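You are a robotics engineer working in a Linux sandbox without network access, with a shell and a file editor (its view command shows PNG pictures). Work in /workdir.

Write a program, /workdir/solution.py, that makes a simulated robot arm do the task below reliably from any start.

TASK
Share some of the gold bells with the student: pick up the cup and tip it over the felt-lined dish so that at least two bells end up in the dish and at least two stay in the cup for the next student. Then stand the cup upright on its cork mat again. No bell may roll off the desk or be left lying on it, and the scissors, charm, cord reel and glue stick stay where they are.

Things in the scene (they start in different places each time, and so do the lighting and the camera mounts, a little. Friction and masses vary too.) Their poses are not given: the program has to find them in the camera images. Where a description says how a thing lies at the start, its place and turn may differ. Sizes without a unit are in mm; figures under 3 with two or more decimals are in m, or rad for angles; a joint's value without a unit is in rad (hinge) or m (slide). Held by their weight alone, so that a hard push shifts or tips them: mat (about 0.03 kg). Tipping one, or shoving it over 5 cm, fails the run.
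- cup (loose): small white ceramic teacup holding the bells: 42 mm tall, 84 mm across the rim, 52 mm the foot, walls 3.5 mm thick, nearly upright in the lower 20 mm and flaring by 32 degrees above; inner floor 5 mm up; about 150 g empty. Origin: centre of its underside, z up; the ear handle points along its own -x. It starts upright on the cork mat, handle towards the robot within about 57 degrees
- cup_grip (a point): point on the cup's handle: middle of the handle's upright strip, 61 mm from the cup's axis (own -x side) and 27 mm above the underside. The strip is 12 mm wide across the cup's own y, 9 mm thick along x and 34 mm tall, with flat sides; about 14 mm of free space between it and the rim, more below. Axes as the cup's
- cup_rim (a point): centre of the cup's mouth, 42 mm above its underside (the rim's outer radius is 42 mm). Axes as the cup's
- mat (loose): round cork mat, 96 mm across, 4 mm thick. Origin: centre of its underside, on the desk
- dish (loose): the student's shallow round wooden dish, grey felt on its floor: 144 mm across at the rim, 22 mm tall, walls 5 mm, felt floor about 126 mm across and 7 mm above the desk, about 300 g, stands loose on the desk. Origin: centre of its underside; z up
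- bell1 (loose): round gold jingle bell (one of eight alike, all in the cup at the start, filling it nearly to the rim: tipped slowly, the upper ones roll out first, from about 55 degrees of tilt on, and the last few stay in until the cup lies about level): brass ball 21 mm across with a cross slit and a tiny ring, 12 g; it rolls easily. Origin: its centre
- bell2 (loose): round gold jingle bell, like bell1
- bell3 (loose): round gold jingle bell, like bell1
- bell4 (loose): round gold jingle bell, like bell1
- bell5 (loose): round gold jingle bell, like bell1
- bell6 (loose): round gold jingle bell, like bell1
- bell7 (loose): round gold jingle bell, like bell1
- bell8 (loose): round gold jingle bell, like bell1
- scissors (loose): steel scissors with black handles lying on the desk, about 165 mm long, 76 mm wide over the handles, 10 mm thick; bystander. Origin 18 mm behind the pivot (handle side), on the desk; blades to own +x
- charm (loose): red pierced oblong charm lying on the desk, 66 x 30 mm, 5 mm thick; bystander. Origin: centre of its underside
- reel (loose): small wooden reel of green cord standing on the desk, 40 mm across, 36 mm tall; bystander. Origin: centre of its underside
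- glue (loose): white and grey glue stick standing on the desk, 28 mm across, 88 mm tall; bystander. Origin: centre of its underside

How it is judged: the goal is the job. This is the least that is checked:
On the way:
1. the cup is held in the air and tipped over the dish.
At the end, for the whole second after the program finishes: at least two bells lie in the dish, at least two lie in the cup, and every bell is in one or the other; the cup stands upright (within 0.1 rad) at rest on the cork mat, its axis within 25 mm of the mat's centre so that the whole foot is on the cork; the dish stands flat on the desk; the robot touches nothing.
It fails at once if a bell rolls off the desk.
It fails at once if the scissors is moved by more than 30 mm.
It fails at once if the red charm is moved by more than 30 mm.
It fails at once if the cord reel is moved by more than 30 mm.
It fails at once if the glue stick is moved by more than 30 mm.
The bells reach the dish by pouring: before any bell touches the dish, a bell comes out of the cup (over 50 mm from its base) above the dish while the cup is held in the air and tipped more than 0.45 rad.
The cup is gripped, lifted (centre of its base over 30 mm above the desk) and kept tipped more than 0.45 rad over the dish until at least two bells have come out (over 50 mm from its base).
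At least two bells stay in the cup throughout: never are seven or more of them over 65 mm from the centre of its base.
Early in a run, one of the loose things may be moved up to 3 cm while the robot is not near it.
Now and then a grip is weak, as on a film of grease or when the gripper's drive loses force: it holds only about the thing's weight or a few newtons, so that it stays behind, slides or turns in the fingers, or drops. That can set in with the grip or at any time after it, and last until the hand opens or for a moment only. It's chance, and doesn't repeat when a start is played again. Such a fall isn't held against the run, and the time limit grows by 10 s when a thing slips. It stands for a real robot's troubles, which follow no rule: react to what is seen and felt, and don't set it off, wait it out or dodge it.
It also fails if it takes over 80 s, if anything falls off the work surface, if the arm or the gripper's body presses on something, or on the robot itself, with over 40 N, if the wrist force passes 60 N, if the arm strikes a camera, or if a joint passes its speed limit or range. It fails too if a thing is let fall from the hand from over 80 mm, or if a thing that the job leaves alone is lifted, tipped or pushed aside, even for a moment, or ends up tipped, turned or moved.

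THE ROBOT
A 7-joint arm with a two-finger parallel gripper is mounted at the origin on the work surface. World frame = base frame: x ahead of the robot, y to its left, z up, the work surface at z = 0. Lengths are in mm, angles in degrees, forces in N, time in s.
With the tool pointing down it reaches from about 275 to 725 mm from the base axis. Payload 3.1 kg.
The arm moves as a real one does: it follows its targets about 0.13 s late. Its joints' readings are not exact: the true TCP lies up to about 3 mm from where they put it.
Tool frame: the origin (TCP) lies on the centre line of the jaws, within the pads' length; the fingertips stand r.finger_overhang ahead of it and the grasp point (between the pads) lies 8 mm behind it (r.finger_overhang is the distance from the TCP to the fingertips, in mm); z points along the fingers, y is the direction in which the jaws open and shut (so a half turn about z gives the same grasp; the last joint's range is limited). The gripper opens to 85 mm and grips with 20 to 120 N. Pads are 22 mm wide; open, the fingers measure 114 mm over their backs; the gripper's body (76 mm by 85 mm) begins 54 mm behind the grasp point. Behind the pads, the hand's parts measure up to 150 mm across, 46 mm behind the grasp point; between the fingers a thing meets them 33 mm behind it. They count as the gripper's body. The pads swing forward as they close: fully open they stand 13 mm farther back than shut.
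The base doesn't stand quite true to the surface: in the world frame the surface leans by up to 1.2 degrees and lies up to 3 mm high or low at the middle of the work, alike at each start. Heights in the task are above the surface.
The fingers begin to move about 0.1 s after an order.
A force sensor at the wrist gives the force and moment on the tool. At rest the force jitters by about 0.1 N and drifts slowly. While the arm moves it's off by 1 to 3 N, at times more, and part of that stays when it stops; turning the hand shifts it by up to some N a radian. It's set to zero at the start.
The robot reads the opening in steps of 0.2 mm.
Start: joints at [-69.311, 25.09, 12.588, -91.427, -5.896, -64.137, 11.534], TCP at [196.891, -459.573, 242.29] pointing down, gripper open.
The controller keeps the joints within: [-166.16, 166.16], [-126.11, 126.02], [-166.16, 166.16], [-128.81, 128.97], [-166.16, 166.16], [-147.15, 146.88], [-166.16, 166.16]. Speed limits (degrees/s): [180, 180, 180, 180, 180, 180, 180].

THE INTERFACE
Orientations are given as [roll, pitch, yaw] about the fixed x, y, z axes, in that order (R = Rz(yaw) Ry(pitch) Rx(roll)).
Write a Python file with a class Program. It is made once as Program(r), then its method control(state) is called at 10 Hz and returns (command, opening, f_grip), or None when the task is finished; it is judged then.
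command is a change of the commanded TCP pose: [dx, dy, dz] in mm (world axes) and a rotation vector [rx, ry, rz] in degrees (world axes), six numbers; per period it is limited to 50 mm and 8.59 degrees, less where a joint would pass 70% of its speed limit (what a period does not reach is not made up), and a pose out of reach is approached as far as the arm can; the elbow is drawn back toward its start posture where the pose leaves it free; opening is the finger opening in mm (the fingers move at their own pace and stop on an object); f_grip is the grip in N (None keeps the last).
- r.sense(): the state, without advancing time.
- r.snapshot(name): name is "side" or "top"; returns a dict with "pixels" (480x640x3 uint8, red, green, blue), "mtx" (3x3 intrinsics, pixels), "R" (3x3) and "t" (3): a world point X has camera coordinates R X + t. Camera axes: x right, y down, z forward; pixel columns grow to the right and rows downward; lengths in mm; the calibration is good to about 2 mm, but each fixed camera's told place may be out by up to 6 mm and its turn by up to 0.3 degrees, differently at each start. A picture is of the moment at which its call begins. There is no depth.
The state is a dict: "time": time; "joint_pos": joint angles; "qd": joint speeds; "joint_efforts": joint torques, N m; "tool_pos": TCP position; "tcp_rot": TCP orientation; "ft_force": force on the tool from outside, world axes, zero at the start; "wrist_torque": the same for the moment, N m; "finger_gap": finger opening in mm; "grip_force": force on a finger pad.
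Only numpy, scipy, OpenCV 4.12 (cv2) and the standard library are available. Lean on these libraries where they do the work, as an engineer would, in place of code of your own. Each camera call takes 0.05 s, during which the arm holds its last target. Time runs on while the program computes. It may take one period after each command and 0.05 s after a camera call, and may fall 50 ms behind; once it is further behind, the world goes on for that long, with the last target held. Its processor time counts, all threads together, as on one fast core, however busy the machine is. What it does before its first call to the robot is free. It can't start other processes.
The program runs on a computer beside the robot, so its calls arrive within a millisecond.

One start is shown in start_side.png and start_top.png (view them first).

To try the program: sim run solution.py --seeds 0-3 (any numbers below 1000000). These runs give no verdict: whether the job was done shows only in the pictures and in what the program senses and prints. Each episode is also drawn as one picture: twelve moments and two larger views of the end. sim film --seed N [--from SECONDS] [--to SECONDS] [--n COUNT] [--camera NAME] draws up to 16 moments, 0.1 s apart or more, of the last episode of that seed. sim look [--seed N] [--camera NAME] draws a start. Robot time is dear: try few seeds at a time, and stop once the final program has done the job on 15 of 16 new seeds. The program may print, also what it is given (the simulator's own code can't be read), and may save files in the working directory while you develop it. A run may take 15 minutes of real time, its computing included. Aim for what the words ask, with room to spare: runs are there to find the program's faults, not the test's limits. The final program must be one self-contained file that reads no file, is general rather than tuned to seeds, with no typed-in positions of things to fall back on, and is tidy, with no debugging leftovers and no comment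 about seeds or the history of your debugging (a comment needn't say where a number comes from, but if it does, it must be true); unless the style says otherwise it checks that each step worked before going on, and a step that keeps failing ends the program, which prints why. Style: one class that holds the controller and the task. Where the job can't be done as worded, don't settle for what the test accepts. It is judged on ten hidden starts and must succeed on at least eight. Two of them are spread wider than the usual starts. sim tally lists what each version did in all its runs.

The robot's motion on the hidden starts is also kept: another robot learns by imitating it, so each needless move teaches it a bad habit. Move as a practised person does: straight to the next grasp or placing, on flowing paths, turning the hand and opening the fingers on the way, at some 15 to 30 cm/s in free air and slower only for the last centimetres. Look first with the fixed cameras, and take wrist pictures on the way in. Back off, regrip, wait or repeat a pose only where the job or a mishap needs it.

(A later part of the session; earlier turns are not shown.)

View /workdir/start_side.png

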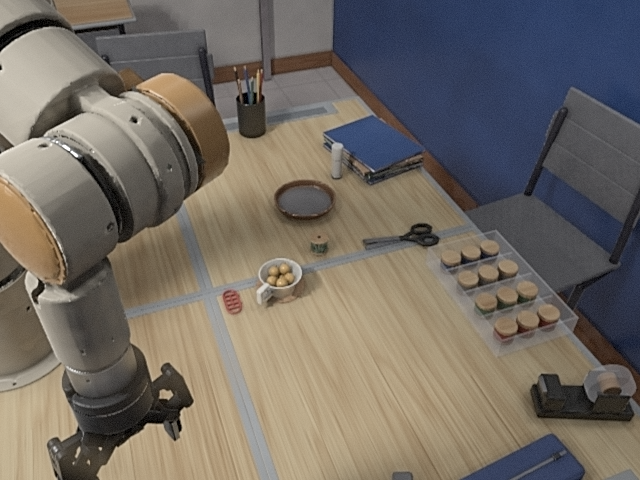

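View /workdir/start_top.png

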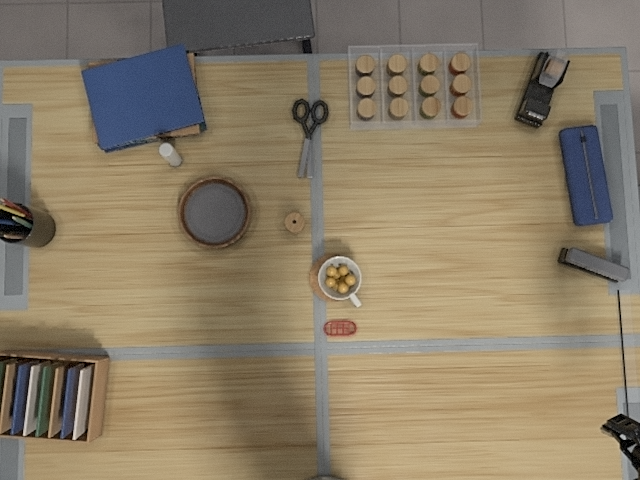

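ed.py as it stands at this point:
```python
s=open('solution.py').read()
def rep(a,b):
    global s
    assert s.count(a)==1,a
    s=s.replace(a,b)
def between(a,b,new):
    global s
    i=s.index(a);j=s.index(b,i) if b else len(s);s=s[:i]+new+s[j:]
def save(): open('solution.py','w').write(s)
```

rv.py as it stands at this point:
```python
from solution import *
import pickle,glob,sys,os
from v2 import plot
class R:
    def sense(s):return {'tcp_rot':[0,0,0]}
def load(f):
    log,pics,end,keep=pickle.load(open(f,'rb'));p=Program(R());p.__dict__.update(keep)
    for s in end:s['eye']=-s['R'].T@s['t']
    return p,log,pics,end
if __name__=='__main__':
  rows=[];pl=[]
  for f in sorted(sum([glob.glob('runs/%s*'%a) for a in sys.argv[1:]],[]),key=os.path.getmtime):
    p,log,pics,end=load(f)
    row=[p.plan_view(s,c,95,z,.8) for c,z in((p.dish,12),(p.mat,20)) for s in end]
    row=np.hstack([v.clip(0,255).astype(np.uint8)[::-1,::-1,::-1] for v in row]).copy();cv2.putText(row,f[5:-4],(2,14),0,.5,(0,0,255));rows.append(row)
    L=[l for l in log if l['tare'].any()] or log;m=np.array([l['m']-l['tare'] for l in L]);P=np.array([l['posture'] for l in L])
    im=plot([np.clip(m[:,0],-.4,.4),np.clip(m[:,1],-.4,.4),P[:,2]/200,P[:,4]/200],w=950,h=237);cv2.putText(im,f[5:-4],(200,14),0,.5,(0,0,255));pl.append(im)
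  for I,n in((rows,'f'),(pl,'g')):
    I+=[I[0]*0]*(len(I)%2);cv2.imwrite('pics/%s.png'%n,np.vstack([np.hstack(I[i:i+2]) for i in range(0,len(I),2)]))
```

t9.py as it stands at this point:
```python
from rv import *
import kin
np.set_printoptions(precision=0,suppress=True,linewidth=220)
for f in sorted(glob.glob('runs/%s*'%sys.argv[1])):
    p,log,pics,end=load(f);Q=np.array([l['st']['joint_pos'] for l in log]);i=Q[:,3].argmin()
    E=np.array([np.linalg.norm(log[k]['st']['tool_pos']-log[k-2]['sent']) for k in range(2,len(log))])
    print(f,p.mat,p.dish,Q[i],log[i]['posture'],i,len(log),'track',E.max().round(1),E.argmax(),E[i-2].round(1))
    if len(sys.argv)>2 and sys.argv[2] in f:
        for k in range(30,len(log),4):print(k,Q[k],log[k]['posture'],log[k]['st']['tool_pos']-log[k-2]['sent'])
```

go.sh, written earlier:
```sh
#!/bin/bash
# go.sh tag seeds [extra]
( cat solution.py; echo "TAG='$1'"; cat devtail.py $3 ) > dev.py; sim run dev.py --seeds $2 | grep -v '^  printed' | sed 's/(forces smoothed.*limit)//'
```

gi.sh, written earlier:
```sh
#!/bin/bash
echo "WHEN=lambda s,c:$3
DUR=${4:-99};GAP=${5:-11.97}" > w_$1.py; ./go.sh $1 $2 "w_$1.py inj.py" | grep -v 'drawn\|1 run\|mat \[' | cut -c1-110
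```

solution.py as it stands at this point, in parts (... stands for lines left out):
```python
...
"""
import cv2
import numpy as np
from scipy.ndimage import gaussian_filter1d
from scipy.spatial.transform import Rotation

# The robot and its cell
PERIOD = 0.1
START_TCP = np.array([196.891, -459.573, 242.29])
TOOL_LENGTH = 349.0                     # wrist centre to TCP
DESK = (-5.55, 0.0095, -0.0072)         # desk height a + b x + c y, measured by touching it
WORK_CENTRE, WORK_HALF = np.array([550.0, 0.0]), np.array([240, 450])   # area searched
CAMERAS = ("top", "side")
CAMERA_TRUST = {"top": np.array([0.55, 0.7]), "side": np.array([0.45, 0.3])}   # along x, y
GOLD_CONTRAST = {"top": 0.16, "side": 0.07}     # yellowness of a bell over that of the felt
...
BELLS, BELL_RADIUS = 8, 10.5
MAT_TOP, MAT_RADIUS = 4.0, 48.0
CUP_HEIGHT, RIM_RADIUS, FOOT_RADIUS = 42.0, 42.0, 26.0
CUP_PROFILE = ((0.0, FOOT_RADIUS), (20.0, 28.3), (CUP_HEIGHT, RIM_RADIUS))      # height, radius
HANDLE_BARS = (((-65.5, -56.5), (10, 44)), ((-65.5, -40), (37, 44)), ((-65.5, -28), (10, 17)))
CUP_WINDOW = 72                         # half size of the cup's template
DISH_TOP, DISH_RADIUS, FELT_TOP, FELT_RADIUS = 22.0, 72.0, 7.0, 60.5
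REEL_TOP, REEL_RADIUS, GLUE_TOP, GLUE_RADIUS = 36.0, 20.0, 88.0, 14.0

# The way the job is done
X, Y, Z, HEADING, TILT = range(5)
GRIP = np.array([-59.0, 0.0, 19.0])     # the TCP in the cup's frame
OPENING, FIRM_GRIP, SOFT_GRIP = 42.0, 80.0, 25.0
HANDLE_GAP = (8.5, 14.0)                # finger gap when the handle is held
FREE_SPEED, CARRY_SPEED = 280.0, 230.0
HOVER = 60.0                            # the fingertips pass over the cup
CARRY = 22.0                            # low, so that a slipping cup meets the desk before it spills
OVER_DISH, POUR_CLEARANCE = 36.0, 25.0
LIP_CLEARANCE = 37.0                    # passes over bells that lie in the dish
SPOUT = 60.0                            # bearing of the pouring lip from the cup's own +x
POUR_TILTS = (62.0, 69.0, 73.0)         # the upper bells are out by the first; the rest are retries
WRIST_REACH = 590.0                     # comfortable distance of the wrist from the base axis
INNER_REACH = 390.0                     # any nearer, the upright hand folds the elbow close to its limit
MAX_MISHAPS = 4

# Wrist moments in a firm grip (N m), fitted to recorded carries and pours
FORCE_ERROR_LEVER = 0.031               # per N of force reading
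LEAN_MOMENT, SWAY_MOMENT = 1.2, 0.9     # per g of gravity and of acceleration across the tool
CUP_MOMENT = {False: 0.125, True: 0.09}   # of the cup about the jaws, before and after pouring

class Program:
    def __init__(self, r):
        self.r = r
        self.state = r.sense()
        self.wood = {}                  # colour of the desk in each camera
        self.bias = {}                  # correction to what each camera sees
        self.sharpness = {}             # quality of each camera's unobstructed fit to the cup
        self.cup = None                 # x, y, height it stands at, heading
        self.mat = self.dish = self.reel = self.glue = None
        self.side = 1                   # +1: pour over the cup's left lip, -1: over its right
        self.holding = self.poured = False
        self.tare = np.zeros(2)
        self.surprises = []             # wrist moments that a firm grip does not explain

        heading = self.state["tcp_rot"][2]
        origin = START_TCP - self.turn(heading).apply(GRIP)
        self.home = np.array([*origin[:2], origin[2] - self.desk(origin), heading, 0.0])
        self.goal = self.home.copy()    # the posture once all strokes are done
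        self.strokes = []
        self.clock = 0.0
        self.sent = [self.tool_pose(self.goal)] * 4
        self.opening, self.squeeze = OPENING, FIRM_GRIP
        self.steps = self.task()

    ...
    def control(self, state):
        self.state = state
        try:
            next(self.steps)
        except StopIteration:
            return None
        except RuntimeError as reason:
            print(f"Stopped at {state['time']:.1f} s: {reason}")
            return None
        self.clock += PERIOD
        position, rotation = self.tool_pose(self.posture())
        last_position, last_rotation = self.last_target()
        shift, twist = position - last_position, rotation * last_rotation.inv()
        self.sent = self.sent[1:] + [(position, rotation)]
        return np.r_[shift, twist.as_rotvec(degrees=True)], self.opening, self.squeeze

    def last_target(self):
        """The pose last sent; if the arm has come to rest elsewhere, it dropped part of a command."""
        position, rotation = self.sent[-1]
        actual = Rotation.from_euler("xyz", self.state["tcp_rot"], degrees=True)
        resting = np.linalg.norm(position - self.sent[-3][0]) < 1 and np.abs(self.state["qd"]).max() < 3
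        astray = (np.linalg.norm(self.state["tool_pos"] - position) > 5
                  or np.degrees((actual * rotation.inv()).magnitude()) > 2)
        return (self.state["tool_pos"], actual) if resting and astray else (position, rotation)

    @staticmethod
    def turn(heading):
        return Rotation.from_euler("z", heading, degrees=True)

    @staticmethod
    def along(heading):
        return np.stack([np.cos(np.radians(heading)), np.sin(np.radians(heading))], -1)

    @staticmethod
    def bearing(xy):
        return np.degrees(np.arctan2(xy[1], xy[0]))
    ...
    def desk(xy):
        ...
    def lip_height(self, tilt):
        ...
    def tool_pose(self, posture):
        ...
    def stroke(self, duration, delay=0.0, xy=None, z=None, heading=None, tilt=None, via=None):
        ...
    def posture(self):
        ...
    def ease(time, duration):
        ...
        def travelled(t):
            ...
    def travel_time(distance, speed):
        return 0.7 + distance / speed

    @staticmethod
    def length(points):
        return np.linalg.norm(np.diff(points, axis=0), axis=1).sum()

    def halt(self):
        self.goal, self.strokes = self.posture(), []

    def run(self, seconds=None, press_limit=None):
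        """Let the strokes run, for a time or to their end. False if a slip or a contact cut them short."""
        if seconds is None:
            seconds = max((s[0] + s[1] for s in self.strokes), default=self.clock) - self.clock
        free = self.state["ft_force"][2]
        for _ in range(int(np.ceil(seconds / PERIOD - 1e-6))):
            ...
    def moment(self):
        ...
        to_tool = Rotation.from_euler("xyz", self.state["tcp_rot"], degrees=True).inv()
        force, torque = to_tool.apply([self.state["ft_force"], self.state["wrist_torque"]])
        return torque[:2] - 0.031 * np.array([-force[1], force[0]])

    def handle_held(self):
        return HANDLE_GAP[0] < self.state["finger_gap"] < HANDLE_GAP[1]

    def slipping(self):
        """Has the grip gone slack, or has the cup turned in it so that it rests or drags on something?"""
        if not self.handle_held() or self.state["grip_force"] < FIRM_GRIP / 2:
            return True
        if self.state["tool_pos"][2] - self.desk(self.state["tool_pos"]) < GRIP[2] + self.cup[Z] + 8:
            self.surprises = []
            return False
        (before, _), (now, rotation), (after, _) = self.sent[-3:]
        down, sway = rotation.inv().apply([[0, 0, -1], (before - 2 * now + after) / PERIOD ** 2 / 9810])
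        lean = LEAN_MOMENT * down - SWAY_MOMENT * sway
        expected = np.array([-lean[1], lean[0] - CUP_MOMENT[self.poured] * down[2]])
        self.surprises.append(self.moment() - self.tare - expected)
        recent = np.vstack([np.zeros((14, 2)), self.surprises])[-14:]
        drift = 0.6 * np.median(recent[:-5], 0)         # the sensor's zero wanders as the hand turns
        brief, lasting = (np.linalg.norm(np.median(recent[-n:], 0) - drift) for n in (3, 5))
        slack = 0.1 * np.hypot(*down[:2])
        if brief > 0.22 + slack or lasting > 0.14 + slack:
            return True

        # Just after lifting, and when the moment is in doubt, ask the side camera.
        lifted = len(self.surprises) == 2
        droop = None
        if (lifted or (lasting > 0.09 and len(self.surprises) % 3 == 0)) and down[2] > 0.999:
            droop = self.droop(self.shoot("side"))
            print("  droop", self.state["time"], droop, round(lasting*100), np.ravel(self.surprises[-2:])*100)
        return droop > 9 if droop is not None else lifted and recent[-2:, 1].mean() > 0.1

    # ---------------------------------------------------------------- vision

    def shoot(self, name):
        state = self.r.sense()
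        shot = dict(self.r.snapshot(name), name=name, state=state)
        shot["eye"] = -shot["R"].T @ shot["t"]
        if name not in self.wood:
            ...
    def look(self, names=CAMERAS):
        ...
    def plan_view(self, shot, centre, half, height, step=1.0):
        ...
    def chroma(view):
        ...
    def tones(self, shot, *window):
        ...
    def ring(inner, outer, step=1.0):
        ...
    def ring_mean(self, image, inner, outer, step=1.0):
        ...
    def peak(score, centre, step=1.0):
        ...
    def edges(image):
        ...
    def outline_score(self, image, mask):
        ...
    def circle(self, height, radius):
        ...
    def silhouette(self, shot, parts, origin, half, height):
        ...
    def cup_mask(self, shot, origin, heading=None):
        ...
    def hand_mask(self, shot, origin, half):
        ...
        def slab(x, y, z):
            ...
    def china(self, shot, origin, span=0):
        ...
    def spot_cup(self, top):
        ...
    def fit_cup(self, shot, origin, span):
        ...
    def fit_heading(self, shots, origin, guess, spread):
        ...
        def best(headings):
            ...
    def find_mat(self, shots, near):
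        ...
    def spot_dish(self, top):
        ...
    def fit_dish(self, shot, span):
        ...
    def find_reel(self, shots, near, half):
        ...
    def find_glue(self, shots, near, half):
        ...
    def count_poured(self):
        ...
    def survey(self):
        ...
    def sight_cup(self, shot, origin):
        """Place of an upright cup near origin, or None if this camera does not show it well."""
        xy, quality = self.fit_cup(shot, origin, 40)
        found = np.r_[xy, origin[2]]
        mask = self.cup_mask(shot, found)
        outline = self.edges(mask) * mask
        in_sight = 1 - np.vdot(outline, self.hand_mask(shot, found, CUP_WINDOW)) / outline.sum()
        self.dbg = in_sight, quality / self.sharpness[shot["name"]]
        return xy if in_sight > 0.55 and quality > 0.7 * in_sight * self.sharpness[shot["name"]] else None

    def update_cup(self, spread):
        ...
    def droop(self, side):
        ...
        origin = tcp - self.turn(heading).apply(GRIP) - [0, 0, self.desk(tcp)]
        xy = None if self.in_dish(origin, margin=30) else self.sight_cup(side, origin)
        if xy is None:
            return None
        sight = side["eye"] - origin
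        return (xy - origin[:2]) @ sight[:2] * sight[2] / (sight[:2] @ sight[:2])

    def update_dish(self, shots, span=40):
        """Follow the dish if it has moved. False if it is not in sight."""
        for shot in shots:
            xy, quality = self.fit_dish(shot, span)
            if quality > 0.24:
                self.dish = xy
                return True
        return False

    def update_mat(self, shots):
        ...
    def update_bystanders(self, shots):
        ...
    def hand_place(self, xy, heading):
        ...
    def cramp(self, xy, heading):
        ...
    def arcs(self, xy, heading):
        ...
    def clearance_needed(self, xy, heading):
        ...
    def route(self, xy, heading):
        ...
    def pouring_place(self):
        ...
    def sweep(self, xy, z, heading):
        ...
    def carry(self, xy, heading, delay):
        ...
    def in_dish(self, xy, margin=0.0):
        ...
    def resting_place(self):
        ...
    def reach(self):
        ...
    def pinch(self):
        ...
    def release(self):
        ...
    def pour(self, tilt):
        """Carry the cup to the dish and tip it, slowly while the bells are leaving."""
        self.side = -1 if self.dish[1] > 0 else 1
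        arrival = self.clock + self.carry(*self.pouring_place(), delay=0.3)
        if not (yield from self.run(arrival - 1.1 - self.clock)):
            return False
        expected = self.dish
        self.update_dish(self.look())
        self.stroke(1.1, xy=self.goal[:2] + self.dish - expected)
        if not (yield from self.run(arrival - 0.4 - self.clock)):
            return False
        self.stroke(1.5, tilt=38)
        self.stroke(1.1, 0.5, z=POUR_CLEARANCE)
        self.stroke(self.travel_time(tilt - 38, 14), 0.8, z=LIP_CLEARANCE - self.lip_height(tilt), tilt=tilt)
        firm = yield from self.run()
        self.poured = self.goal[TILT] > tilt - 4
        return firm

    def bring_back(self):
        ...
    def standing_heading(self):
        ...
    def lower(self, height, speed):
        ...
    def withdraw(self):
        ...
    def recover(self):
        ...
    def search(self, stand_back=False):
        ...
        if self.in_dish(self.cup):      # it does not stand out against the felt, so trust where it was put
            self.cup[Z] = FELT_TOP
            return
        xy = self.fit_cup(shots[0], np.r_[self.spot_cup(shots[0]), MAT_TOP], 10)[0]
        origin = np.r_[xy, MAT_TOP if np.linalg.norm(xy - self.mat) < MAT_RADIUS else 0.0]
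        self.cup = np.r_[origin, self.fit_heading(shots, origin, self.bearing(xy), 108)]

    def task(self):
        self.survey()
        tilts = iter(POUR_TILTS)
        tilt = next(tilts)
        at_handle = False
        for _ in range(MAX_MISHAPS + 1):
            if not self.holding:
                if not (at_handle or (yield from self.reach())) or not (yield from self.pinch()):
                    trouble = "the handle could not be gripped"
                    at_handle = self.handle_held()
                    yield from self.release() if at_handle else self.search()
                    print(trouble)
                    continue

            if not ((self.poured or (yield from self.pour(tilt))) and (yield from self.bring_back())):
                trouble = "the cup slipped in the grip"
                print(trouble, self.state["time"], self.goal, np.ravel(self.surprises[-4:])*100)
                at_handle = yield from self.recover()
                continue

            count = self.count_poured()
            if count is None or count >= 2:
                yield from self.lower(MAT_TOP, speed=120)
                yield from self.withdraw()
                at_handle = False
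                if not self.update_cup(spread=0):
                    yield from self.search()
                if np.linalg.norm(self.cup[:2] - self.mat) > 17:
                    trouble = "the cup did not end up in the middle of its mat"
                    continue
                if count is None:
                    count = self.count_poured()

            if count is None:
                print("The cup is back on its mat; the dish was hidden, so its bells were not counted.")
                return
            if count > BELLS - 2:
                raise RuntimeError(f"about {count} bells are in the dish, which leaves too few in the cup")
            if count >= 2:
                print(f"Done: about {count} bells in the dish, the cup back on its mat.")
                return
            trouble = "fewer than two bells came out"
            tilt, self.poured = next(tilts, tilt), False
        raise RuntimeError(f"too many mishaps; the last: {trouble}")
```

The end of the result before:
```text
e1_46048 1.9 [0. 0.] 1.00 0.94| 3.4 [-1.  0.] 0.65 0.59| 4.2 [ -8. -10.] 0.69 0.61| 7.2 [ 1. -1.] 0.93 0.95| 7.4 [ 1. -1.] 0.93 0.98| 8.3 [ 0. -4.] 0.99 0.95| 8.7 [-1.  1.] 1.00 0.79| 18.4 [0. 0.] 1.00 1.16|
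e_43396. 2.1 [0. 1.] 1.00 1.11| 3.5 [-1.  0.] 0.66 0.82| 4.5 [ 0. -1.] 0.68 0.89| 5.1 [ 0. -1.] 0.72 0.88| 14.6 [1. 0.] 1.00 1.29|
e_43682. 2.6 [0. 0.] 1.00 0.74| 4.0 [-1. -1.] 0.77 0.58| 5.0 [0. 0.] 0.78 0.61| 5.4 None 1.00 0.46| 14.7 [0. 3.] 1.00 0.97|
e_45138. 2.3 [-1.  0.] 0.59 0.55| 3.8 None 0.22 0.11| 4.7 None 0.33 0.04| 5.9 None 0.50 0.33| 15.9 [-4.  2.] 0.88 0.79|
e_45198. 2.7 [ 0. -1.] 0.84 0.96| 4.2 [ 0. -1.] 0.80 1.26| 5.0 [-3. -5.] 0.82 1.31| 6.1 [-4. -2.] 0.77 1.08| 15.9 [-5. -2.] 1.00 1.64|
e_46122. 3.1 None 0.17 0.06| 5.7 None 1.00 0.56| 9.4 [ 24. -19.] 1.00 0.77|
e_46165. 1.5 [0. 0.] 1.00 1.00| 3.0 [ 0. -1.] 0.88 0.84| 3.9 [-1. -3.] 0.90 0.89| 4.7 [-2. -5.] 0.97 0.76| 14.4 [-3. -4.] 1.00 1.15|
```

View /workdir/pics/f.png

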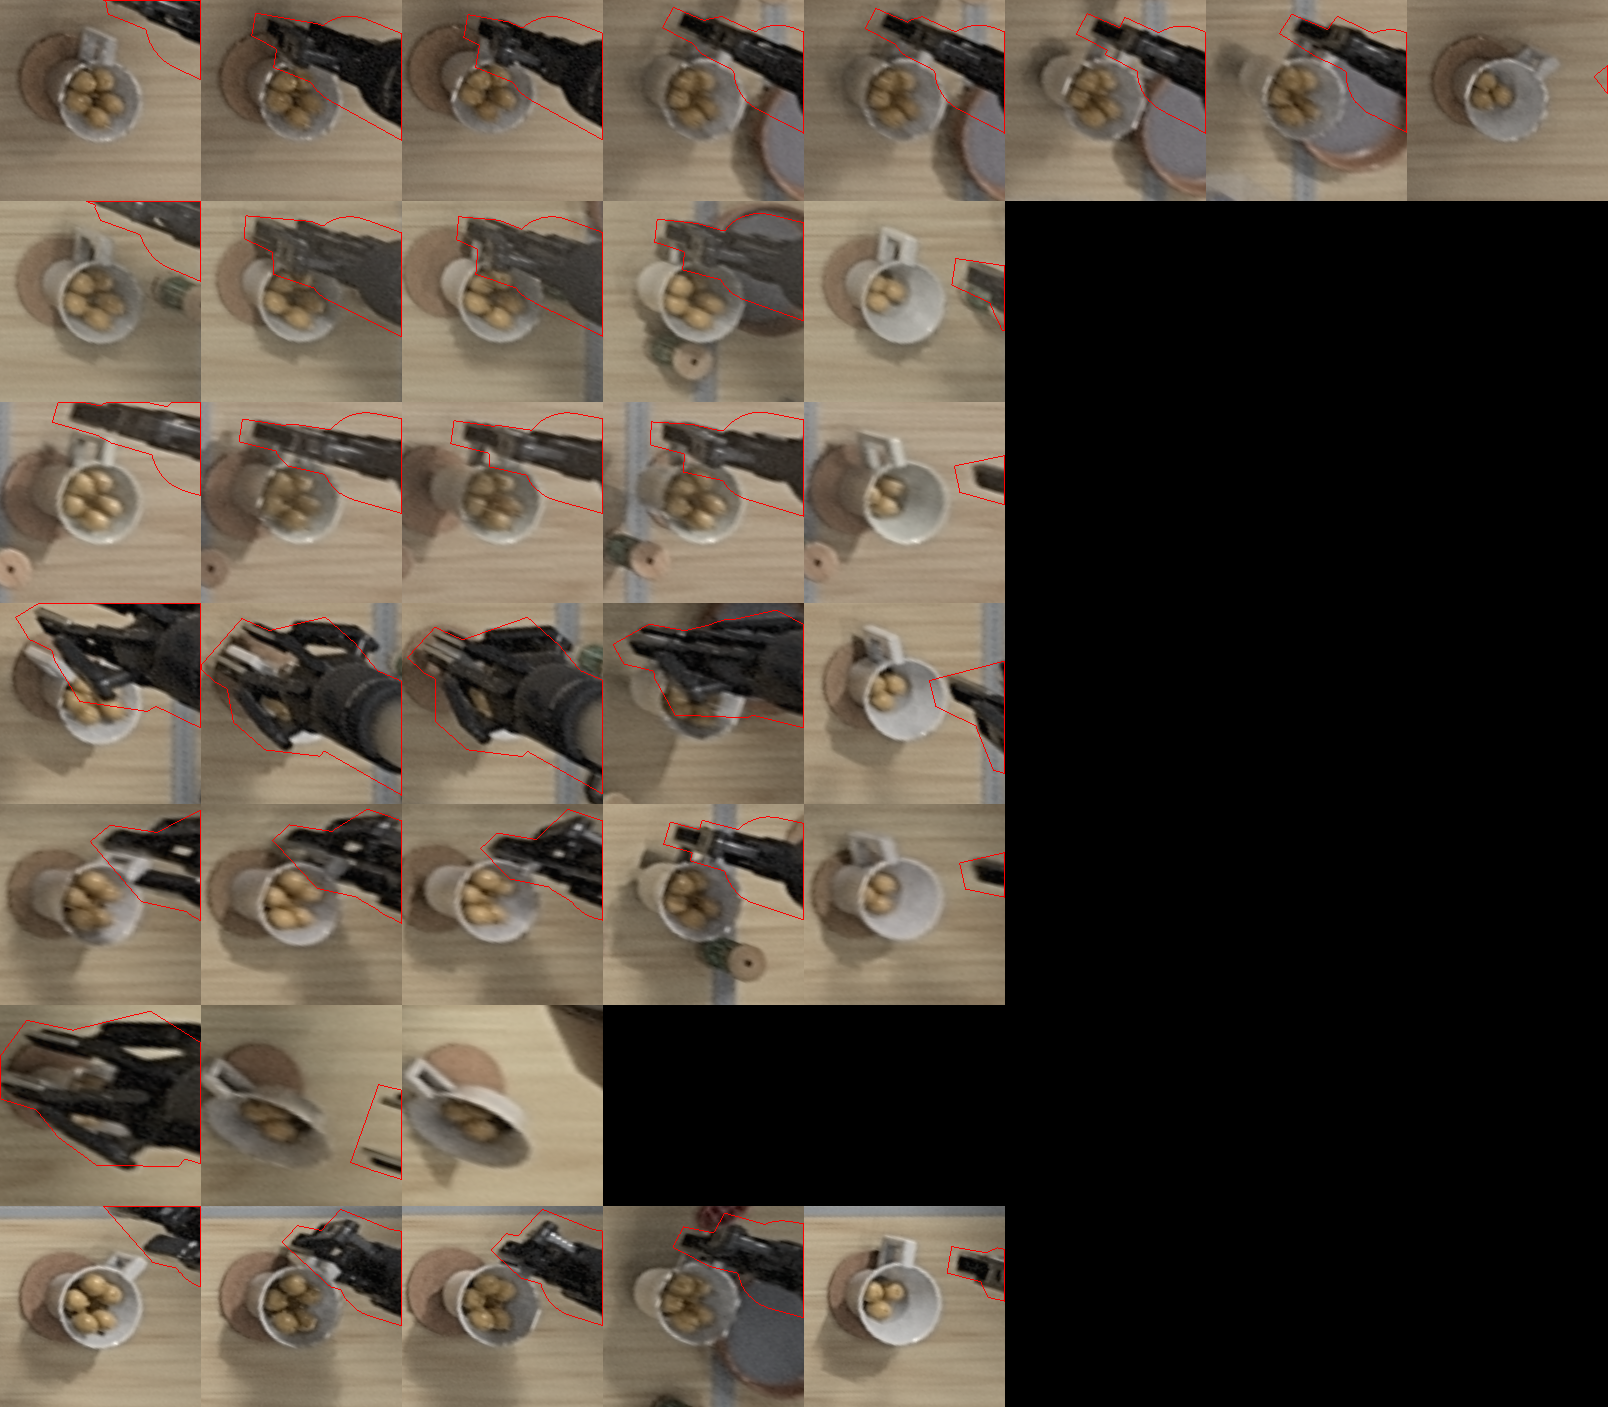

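```bash
cd /workdir; python3 - <<'E'
from ed import *
rep('''        self.dbg = in_sight, quality / self.sharpness[shot["name"]]\n''','')
rep("quality > 0.7 * in_sight","quality > 0.6 * in_sight")
rep("GRIP = np.array([-59.0,","GRIP = np.array([-60.0,")
save()
E
./go.sh f0 21 | grep -v 'drawn\|mat \['; ./gi.sh f1 24 True 99 12.05; ./gi.sh f2 18 'c[4]>52' 99 12.1;  ./gi.sh f3 26 'np.linalg.norm(c[:2]-s.dish)<200' .3 12.1; ./gi.sh f4 27 'np.linalg.norm(c[:2]-s.dish)<60' 99 12.1; ./gi.sh f5 28 'c[4]>30' 99 12.3; python3 rv.py f
```

View /workdir/pics/f.png

```text
seed 21: ran (18.8 s)
  peaks : {'wrist_N': 4.03, 'joint_speed': 0.32}
      2.9 cup True [0. 0. 0. 0.]
      4.6 dish top [ 17. -25.] 0.65
      droop 5.5 None 0 [-4.  -2.7 -0.3 -1.8]
      7.0 dish top [-1.  1.] 0.64
      14.9 dish top [1. 0.] 0.56
      17.4 cup True [0. 0. 0. 0.]
    Done: about 4 bells in the dish, the cup back on its mat.
    dish [ 590. -189.] runs/f0_46122.pkl
1 run
seed 24: ran (20.55 s)
  peaks : {'wrist_N': 4.91, 'joint_speed': 0.36}
      2.1 cup True [0. 0. 0. 0.]
      3.8 dish top [-10. -30.] 0.66
    inject 4.0 [ 640.9 -127.4    4.6   48.8    0. ]
      droop 4.65 None 0 [ 2.3 17.5 -4.8 20.6]
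    the cup slipped in the grip 4.65 [ 634.8 -120.1   22.    48.     0. ] [ 2.3 17.5 -4.8 20.6]
      7.0 dish top [0. 0.] 0.66
      droop 7.85 None 0 [ -4.2  -1.7 -11.5   8.8]
      9.1 dish top [-1.  0.] 0.35
      16.6 dish top [2. 0.] 0.52
      19.1 cup True [-6.  4.  0. -1.]
    Done: about 5 bells in the dish, the cup back on its mat.
    dish [452. 207.] runs/f1_45138.pkl
seed 18: ran (21.8 s)
  peaks : {'wrist_N': 17.02, 'joint_speed': 0.34}
      2.1 cup True [0. 0. 0. 0.]
      3.8 dish top [ 4. 29.] 0.61
      droop 4.65 None 0 [-4.1  0.9  4.3 -0.5]
      6.1 dish top [ 0. -2.] 0.2
      6.1 dish side [-1.  2.] 0.2
    inject 9.0 [510.7 338.9  28.9  -5.8  52.7]
    the cup slipped in the grip 12.3 [549.  220.2  36.   -5.8   0. ] [ -3.9   6.4   8.4  -4.1 144.2 -30.6  89.
      12.6 dish top [ 14. -60.] 0.31
      15.1 dish top [ 0. -1.] 0.32
      droop 15.95 None 0 [ 0.4  1.3 -0.6  1.1]
      17.9 dish top [2. 0.] 0.48
      20.4 cup True [-7.  5.  0. -4.]
    Done: about 5 bells in the dish, the cup back on its mat.
    dish [544. 235.] runs/f2_44995.pkl
seed 26: ran (18.7 s)
  peaks : {'wrist_N': 4.54, 'joint_speed': 0.31}
      2.8 cup True [0. 0. 0. 0.]
      4.5 dish top [19. 11.] 0.54
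      droop 5.4 None 0 [ 0.5  1.8 -0.1  0.2]
    inject 6.5 [496.2 -66.3  22.   34.3   0. ]
      7.0 dish top [-1.  0.] 0.45
      14.8 dish top [1. 1.] 0.47
      17.2 cup True [0. 0. 0. 0.]
    Done: about 5 bells in the dish, the cup back on its mat.
    dish [ 520. -259.] runs/f3_46578.pkl
seed 27: ran (21.25 s)
  peaks : {'wrist_N': 23.76, 'joint_speed': 0.34}
      2.0 cup True [0. 0. 0. 0.]
      3.6 dish top [ 12. -26.] 0.68
      droop 4.55 None 0 [-3.2  0.4 -4.8 10.2]
      5.8 dish top [0. 0.] 0.48
    inject 6.0 [572.6 137.9  36.  -12.2   0. ]
    the cup slipped in the grip 6.45 [588.7 201.9  36.  -19.3   0. ] [ -0.1  -0.3 -20.9   2.3  -8.3   9.4 -26.
      6.8 dish top [1. 0.] 0.53
      9.4 dish top [-2.  1.] 0.39
      10.0 dish top [1. 0.] 0.41
      droop 10.25 None 0 [ 0.5  6.1 -1.4 -0.4]
      droop 16.2 None 13 [ 9.3 14.6  0.7  4. ]
      17.6 dish top [ 0. -1.] 0.52
      19.8 cup True [-4. -1.  0. -1.]
    Done: about 5 bells in the dish, the cup back on its mat.
    dish [604. 188.] runs/f4_44021.pkl
seed 28: ran (23.15 s)
  peaks : {'wrist_N': 4.31, 'joint_speed': 0.29}
      3.0 cup True [0. 0. 0. 0.]
      4.7 dish top [-18.  14.] 0.65
      droop 5.55 -0.08088659361983454 0 [ 0.4 -5.2  6.7  8.6]
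      7.1 dish top [0. 0.] 0.65
    inject 8.8 [ 510.5 -258.8   31.5    2.8   30.4]
    the cup slipped in the grip 13.05 [ 490.9 -174.1   36.     2.8    0. ] [  6.7   6.2 -21.8   7.7  -1.6  17.
      13.3 dish top [-10.  19.] 0.38
      16.1 dish top [ 0. -1.] 0.16
      16.1 dish side [2. 4.] 0.24
      droop 17.1 None 0 [-1.3 -1.5  3.3 -3.1]
      19.2 dish top [3. 0.] 0.54
      21.7 cup True [-12.   2.   0.  -1.]
    Done: about 5 bells in the dish, the cup back on its mat.
    dish [ 522. -198.] runs/f5_46097.pkl
```

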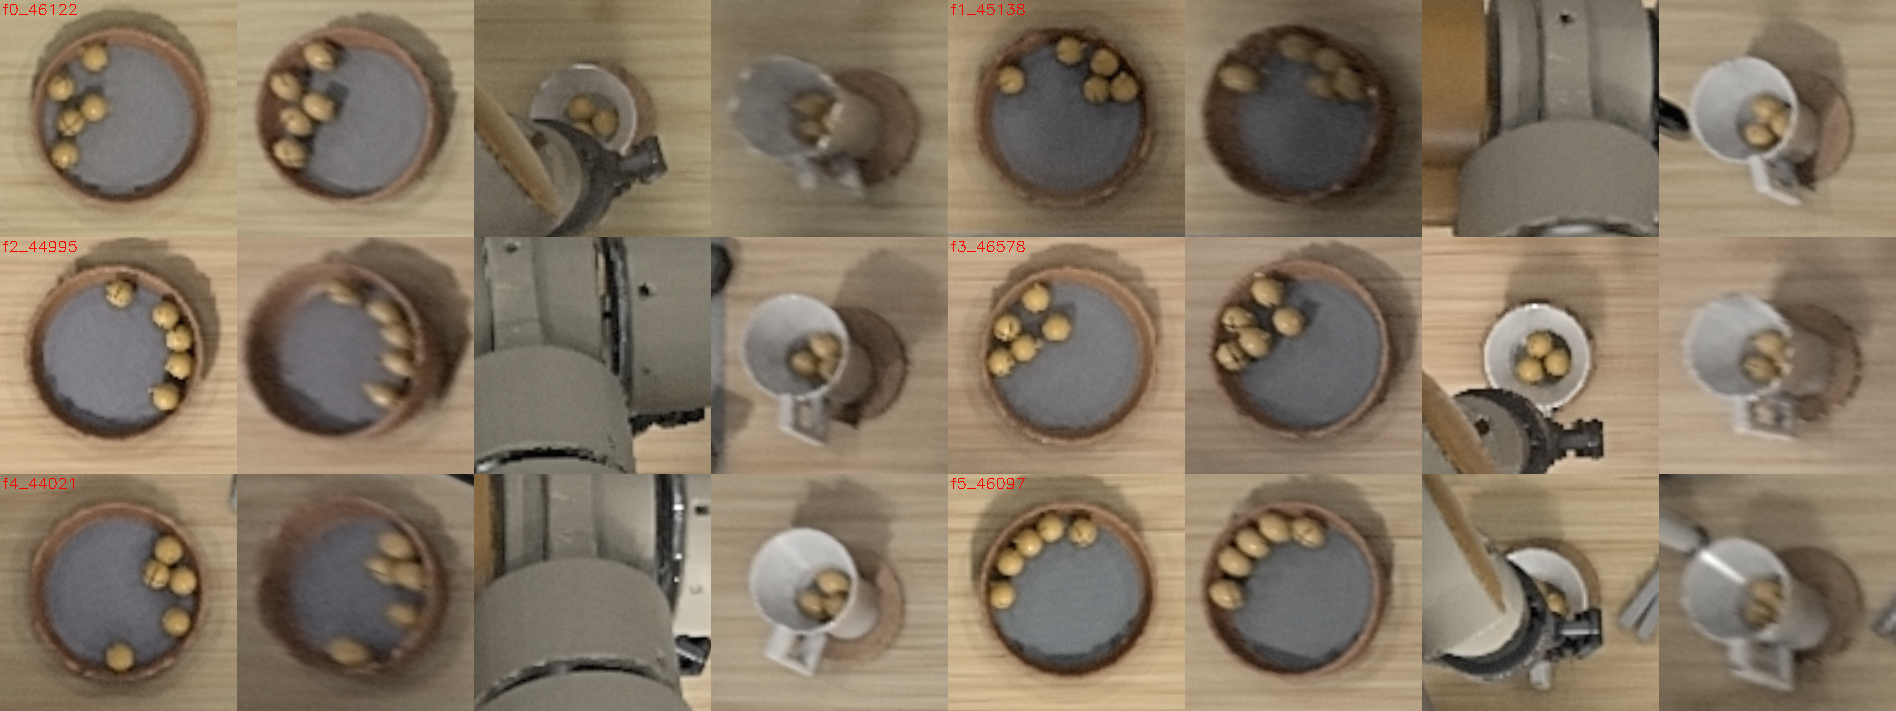

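```bash
cd /workdir; python3 - <<'E'
from ed import *
between("        self.clock += PERIOD","    @staticmethod\n    def turn",'''        self.clock += PERIOD
        self.trail = [self.trail[-1], self.posture()]
        position, rotation = self.tool_pose(self.trail[-1])
        last_position, last_rotation = self.last_target()
        shift, twist = position - last_position, rotation * last_rotation.inv()
        self.sent = self.sent[1:] + [(position, rotation)]
        return np.r_[shift, twist.as_rotvec(degrees=True)], self.opening, self.squeeze

    def last_target(self):
        """The pose last sent, or the arm's own if it dropped part of a command and has settled elsewhere."""
        position, rotation = self.sent[-1]
        actual = Rotation.from_euler("xyz", self.state["tcp_rot"], degrees=True)
        settled = np.linalg.norm(position - self.sent[0][0]) < 1.5 and self.clock > self.made_up + 0.6
        astray = (np.linalg.norm(self.state["tool_pos"] - position) > 6
                  or np.degrees((actual * rotation.inv()).magnitude()) > 2)
        if settled and astray:
            self.made_up = self.clock
            return self.state["tool_pos"], actual
        return position, rotation

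''')
rep('''        self.clock = 0.0
        self.sent = [self.tool_pose(self.goal)] * 4
''','''        self.clock = self.made_up = 0.0
        self.trail = [self.home] * 2    # the postures and the poses last sent
        self.sent = [self.tool_pose(self.home)] * 3
''')
rep('''    def halt(self):
        self.goal, self.strokes = self.posture(), []
''','''    def halt(self):
        """Stop one period short of the last target, which the arm has not reached yet."""
        self.goal, self.strokes = self.trail[0], []
''')
rep("= self.sent[-3:]","= self.sent")
between("    def slipping","    # ---------------------------------------------------------------- vision",'''    def expected_moment(self):
        """What moment() reads in a firm grip, given the tool's lean and its acceleration."""
        (before, _), (now, rotation), (after, _) = self.sent
        down, sway = rotation.inv().apply([[0, 0, -1], (before - 2 * now + after) / PERIOD ** 2 / GRAVITY])
        lean = LEAN_MOMENT * down - SWAY_MOMENT * sway
        return self.tare + [-lean[1], lean[0] - CUP_MOMENT[self.poured] * down[2]]

    def slipping(self):
        """Has the grip gone slack, or has the cup turned in it so that it rests or drags on something?"""
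        if not self.handle_held() or self.state["grip_force"] < FIRM_GRIP / 2:
            return True
        tcp = self.state["tool_pos"]
        if tcp[2] - self.desk(tcp) < GRIP[2] + self.cup[Z] + 8:     # not off the ground yet
            self.surprises = []
            return False

        self.surprises.append(self.moment() - self.expected_moment())
        recent = np.vstack([np.zeros((14, 2)), self.surprises])[-14:]
        drift = 0.6 * np.median(recent[:-5], 0)         # the sensor's zero wanders as the hand turns
        tilt = self.trail[0][TILT]
        sudden, brief, lasting = (np.linalg.norm(np.median(recent[-n:], 0) - drift) - 0.1 * np.sin(np.radians(tilt))
                                  for n in (1, 3, 5))
        if sudden > 0.5 or brief > 0.22 or lasting > 0.14:
            return True

        # Just after the lift, and now and then while the moment is in doubt, ask the side camera.
        lifted = len(self.surprises) == 2
        if tilt < 2 and (lifted or (lasting > 0.09 and len(self.surprises) % 3 == 0)):
            droop = self.droop()
            if droop is not None:
                return droop > 9
        return lifted and recent[-2:, 1].mean() > 0.115

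''')
between("    def droop","    def update_dish",'''    def droop(self):
        """How far below its place in the upright hand the side camera sees the cup; None if it cannot tell."""
        if self.in_dish(self.trail[0], margin=30):
            return None
        side = self.shoot("side")
        tcp, heading = side["state"]["tool_pos"], side["state"]["tcp_rot"][2]
        origin = tcp - self.turn(heading).apply(GRIP) - [0, 0, self.desk(tcp)]
        xy = self.sight_cup(side, origin)
        if xy is None:
            return None
        sight = side["eye"] - origin
        return (xy - origin[:2]) @ sight[:2] * sight[2] / (sight[:2] @ sight[:2])

''')
rep("PERIOD = 0.1\n","PERIOD, GRAVITY = 0.1, 9810.0\n")
rep("arrival - 1.1 - self.clock","arrival - 1.3 - self.clock")
between("    def task(self)",None,'''    def pick_up(self, at_handle):
        """Grip the handle. Returns whether the pads are still around it, should the grip have failed."""
        if (at_handle or (yield from self.reach())) and (yield from self.pinch()):
            return True
        if self.handle_held():
            yield from self.release()
            return True
        yield from self.search()
        return False

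    def put_down(self):
        """Stand the cup on its mat and withdraw. True if it is then seen near the mat's middle."""
        yield from self.lower(MAT_TOP, speed=120)
        yield from self.withdraw()
        if not self.update_cup(spread=0):
            yield from self.search(stand_back=True)
        return np.linalg.norm(self.cup[:2] - self.mat) < 17

    def share(self):
        """One attempt at what is left of the job. Returns what went wrong, or None when it is done."""
        if not self.holding:
            self.at_handle = yield from self.pick_up(self.at_handle)
            if not self.holding:
                return "the handle could not be gripped"

        if not ((self.poured or (yield from self.pour(self.tilts[0]))) and (yield from self.bring_back())):
            self.at_handle = yield from self.recover()
            return "the cup slipped in the grip"

        count = self.count_poured()
        if count is None or count >= 2:
            self.at_handle = False
            if not (yield from self.put_down()):
                return "the cup did not come to stand in the middle of its mat"
            if count is None:
                count = self.count_poured()
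        if count is None:
            print("The cup is back on its mat. The dish was hidden, so its bells were not counted.")
        elif count < 2:
            self.tilts, self.poured = self.tilts[1:] or self.tilts, False
            return "fewer than two bells came out"
        elif count > BELLS - 2:
            raise RuntimeError(f"about {count} bells are in the dish, which leaves too few in the cup")
        else:
            print(f"Done: about {count} bells are in the dish and the cup is back on its mat.")
        return None

    def task(self):
        self.survey()
        for _ in range(MAX_ATTEMPTS):
            trouble = yield from self.share()
            if trouble is None:
                return
            print(f"{self.state['time']:.1f} s: {trouble}")
        raise RuntimeError(f"giving up after {MAX_ATTEMPTS} attempts: {trouble}")
''')
rep("MAX_MISHAPS = 4","MAX_ATTEMPTS = 5")
rep("        self.holding = self.poured = False\n","        self.tilts = POUR_TILTS\n        self.holding = self.poured = False\n        self.at_handle = False          # the open pads are on either side of the handle\n")
between("    def pick_up","    def put_down",'''    def pick_up(self):
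        """Grip the handle; if that fails, get ready for another try."""
        if (self.at_handle or (yield from self.reach())) and (yield from self.pinch()):
            return True
        self.at_handle = self.handle_held()
        yield from self.release() if self.at_handle else self.search()
        return False

''')
rep('''        if not self.holding:
            self.at_handle = yield from self.pick_up(self.at_handle)
            if not self.holding:
                return "the handle could not be gripped"
''','''        if not (self.holding or (yield from self.pick_up())):
            return "the handle could not be gripped"
''')
save()
E
cat >> devtail.py <<'E'
    def droop(s):
        o=super().droop(); print('  %.1f droop'%s.state['time'],o and round(o,1),np.ravel(s.surprises[-2:])*100); return o
    def halt(s):
        print('  %.1f HALT'%s.state['time'],s.trail[1],round(s.state['grip_force']),np.ravel(s.surprises[-4:])*100); super().halt()
E
cat > ext.py <<'E'
_B2=Program
class Program(_B2):
    def survey(s):
        super().survey(); s.cup=np.array([415,-110,40,-15.]); s.mat=np.array([415,-110.]); s.dish=np.array([396,70.])
    def update_cup(s,spread): return True
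    def update_dish(s,a,span=0): return True
    def update_mat(s,a): pass
    def slipping(s): return False
    def pinch(s):
        s.holding=True; s.opening=0; yield; return True
    def count_poured(s): return 4
E
./go.sh x 1 ext.py; python3 t9.py x_ x_
```

```text
seed 1: ran (14.6 s)
  peaks : {'wrist_N': 1.43, 'joint_speed': 0.68}
      0.0 mat [13. -8.] 0.44
    cup [ 450.8 -246.8    4.   -21.7] mat [13. -8.] dish [613. 357.] reel [642.  26.] glue [730. 282.]
    Done: about 4 bells are in the dish and the cup is back on its mat.
    dish [396.  70.] runs/x_42931.pkl
seed 1 drawn, picture: /workdir/pics/film_85_1.png
1 run
runs/x_42931.pkl [ 415. -110.] [396.  70.] [ -16.   31.   25. -128.   45.  -22.    4.] [404. 116.  28. -40.  37.] 59 132 track 10.1 97 3.8
30 [ -11.   32.    6. -126.   -9.  -22.   17.] [ 415. -110.   40.  -15.    0.] [-1. -0.  0.]
34 [ -10.   33.    5. -125.   -8.  -21.   16.] [ 415. -110.   25.  -15.    0.] [ 1. -0.  1.]
38 [  -7.   36.    3. -125.   -6.  -19.   17.] [424. -73.  29. -19.   0.] [-1. -1. -0.]
42 [   6.   36.    0. -121.   -1.  -22.   30.] [432.  13.  36. -28.   0.] [ 1. -4. -2.]
46 [  23.   38.   -3. -118.    5.  -24.   50.] [412.  94.  36. -37.   0.] [ 3. -3. -0.]
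50 [  34.   39.   -5. -115.    8.  -26.   62.] [404. 116.  36. -40.   2.] [ 2.  1. -0.]
54 [  25.   35.    2. -120.   13.  -22.   54.] [404. 116.  36. -40.  17.] [-1.  2. -2.]
58 [  -9.   29.   23. -128.   38.  -20.   16.] [404. 116.  30. -40.  34.] [ 2. -1. -1.]
62 [ -29.   36.   28. -128.   55.  -27.  -17.] [404. 116.  26. -40.  43.] [-0. -3. -2.]
66 [ -35.   40.   28. -127.   58.  -32.  -26.] [404. 116.  28. -40.  48.] [-0. -1. -1.]
70 [ -39.   45.   28. -125.   58.  -37.  -32.] [404. 116.  29. -40.  54.] [ 0.  0. -1.]
74 [ -43.   49.   27. -123.   57.  -42.  -36.] [404. 116.  31. -40.  60.] [ 0.  0. -1.]
78 [ -46.   53.   27. -121.   56.  -46.  -38.] [404. 116.  31. -40.  62.] [-0. -0. -1.]
82 [ -46.   53.   26. -121.   56.  -47.  -39.] [404. 116.  33. -40.  61.] [-0. -1. -0.]
86 [ -42.   49.   25. -122.   58.  -44.  -36.] [404. 116.  36. -40.  48.] [ 0. -1. -1.]
90 [ -21.   35.   19. -125.   57.  -32.  -17.] [404. 116.  36. -40.  25.] [-2. -0. -0.]
94 [  18.   33.    0. -119.   34.  -25.   28.] [407. 107.  36. -40.   5.] [-5.  1.  2.]
98 [  34.   41.  -12. -112.   20.  -28.   47.] [423.  38.  36. -40.   0.] [-4.  7.  1.]
102 [  22.   41.  -11. -114.   15.  -27.   40.] [424. -51.  36. -40.   0.] [-3.  7. -1.]
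106 [   8.   40.   -8. -116.   12.  -25.   31.] [ 416. -107.   24.  -40.    0.] [-1.  6.  1.]
110 [   3.   41.   -7. -117.   11.  -23.   27.] [ 415. -110.   15.  -40.    0.] [0. 1. 1.]
114 [   2.   43.   -6. -117.   11.  -21.   27.] [ 415. -110.    5.  -40.    0.] [-1.  0.  0.]
118 [   2.   43.   -6. -117.   10.  -20.   28.] [ 415. -110.    5.  -40.    0.] [-0. -0. -0.]
122 [   2.   43.   -6. -118.   10.  -20.   28.] [ 415. -110.   18.  -40.    0.] [-1. -0. -1.]
126 [   3.   37.   -7. -117.    9.  -27.   29.] [ 415. -110.   95.  -40.    0.] [-4. -1. -5.]
130 [   4.   28.   -9. -115.    6.  -38.   32.] [ 415. -110.  124.  -40.    0.] [-3. -1. -3.]
```

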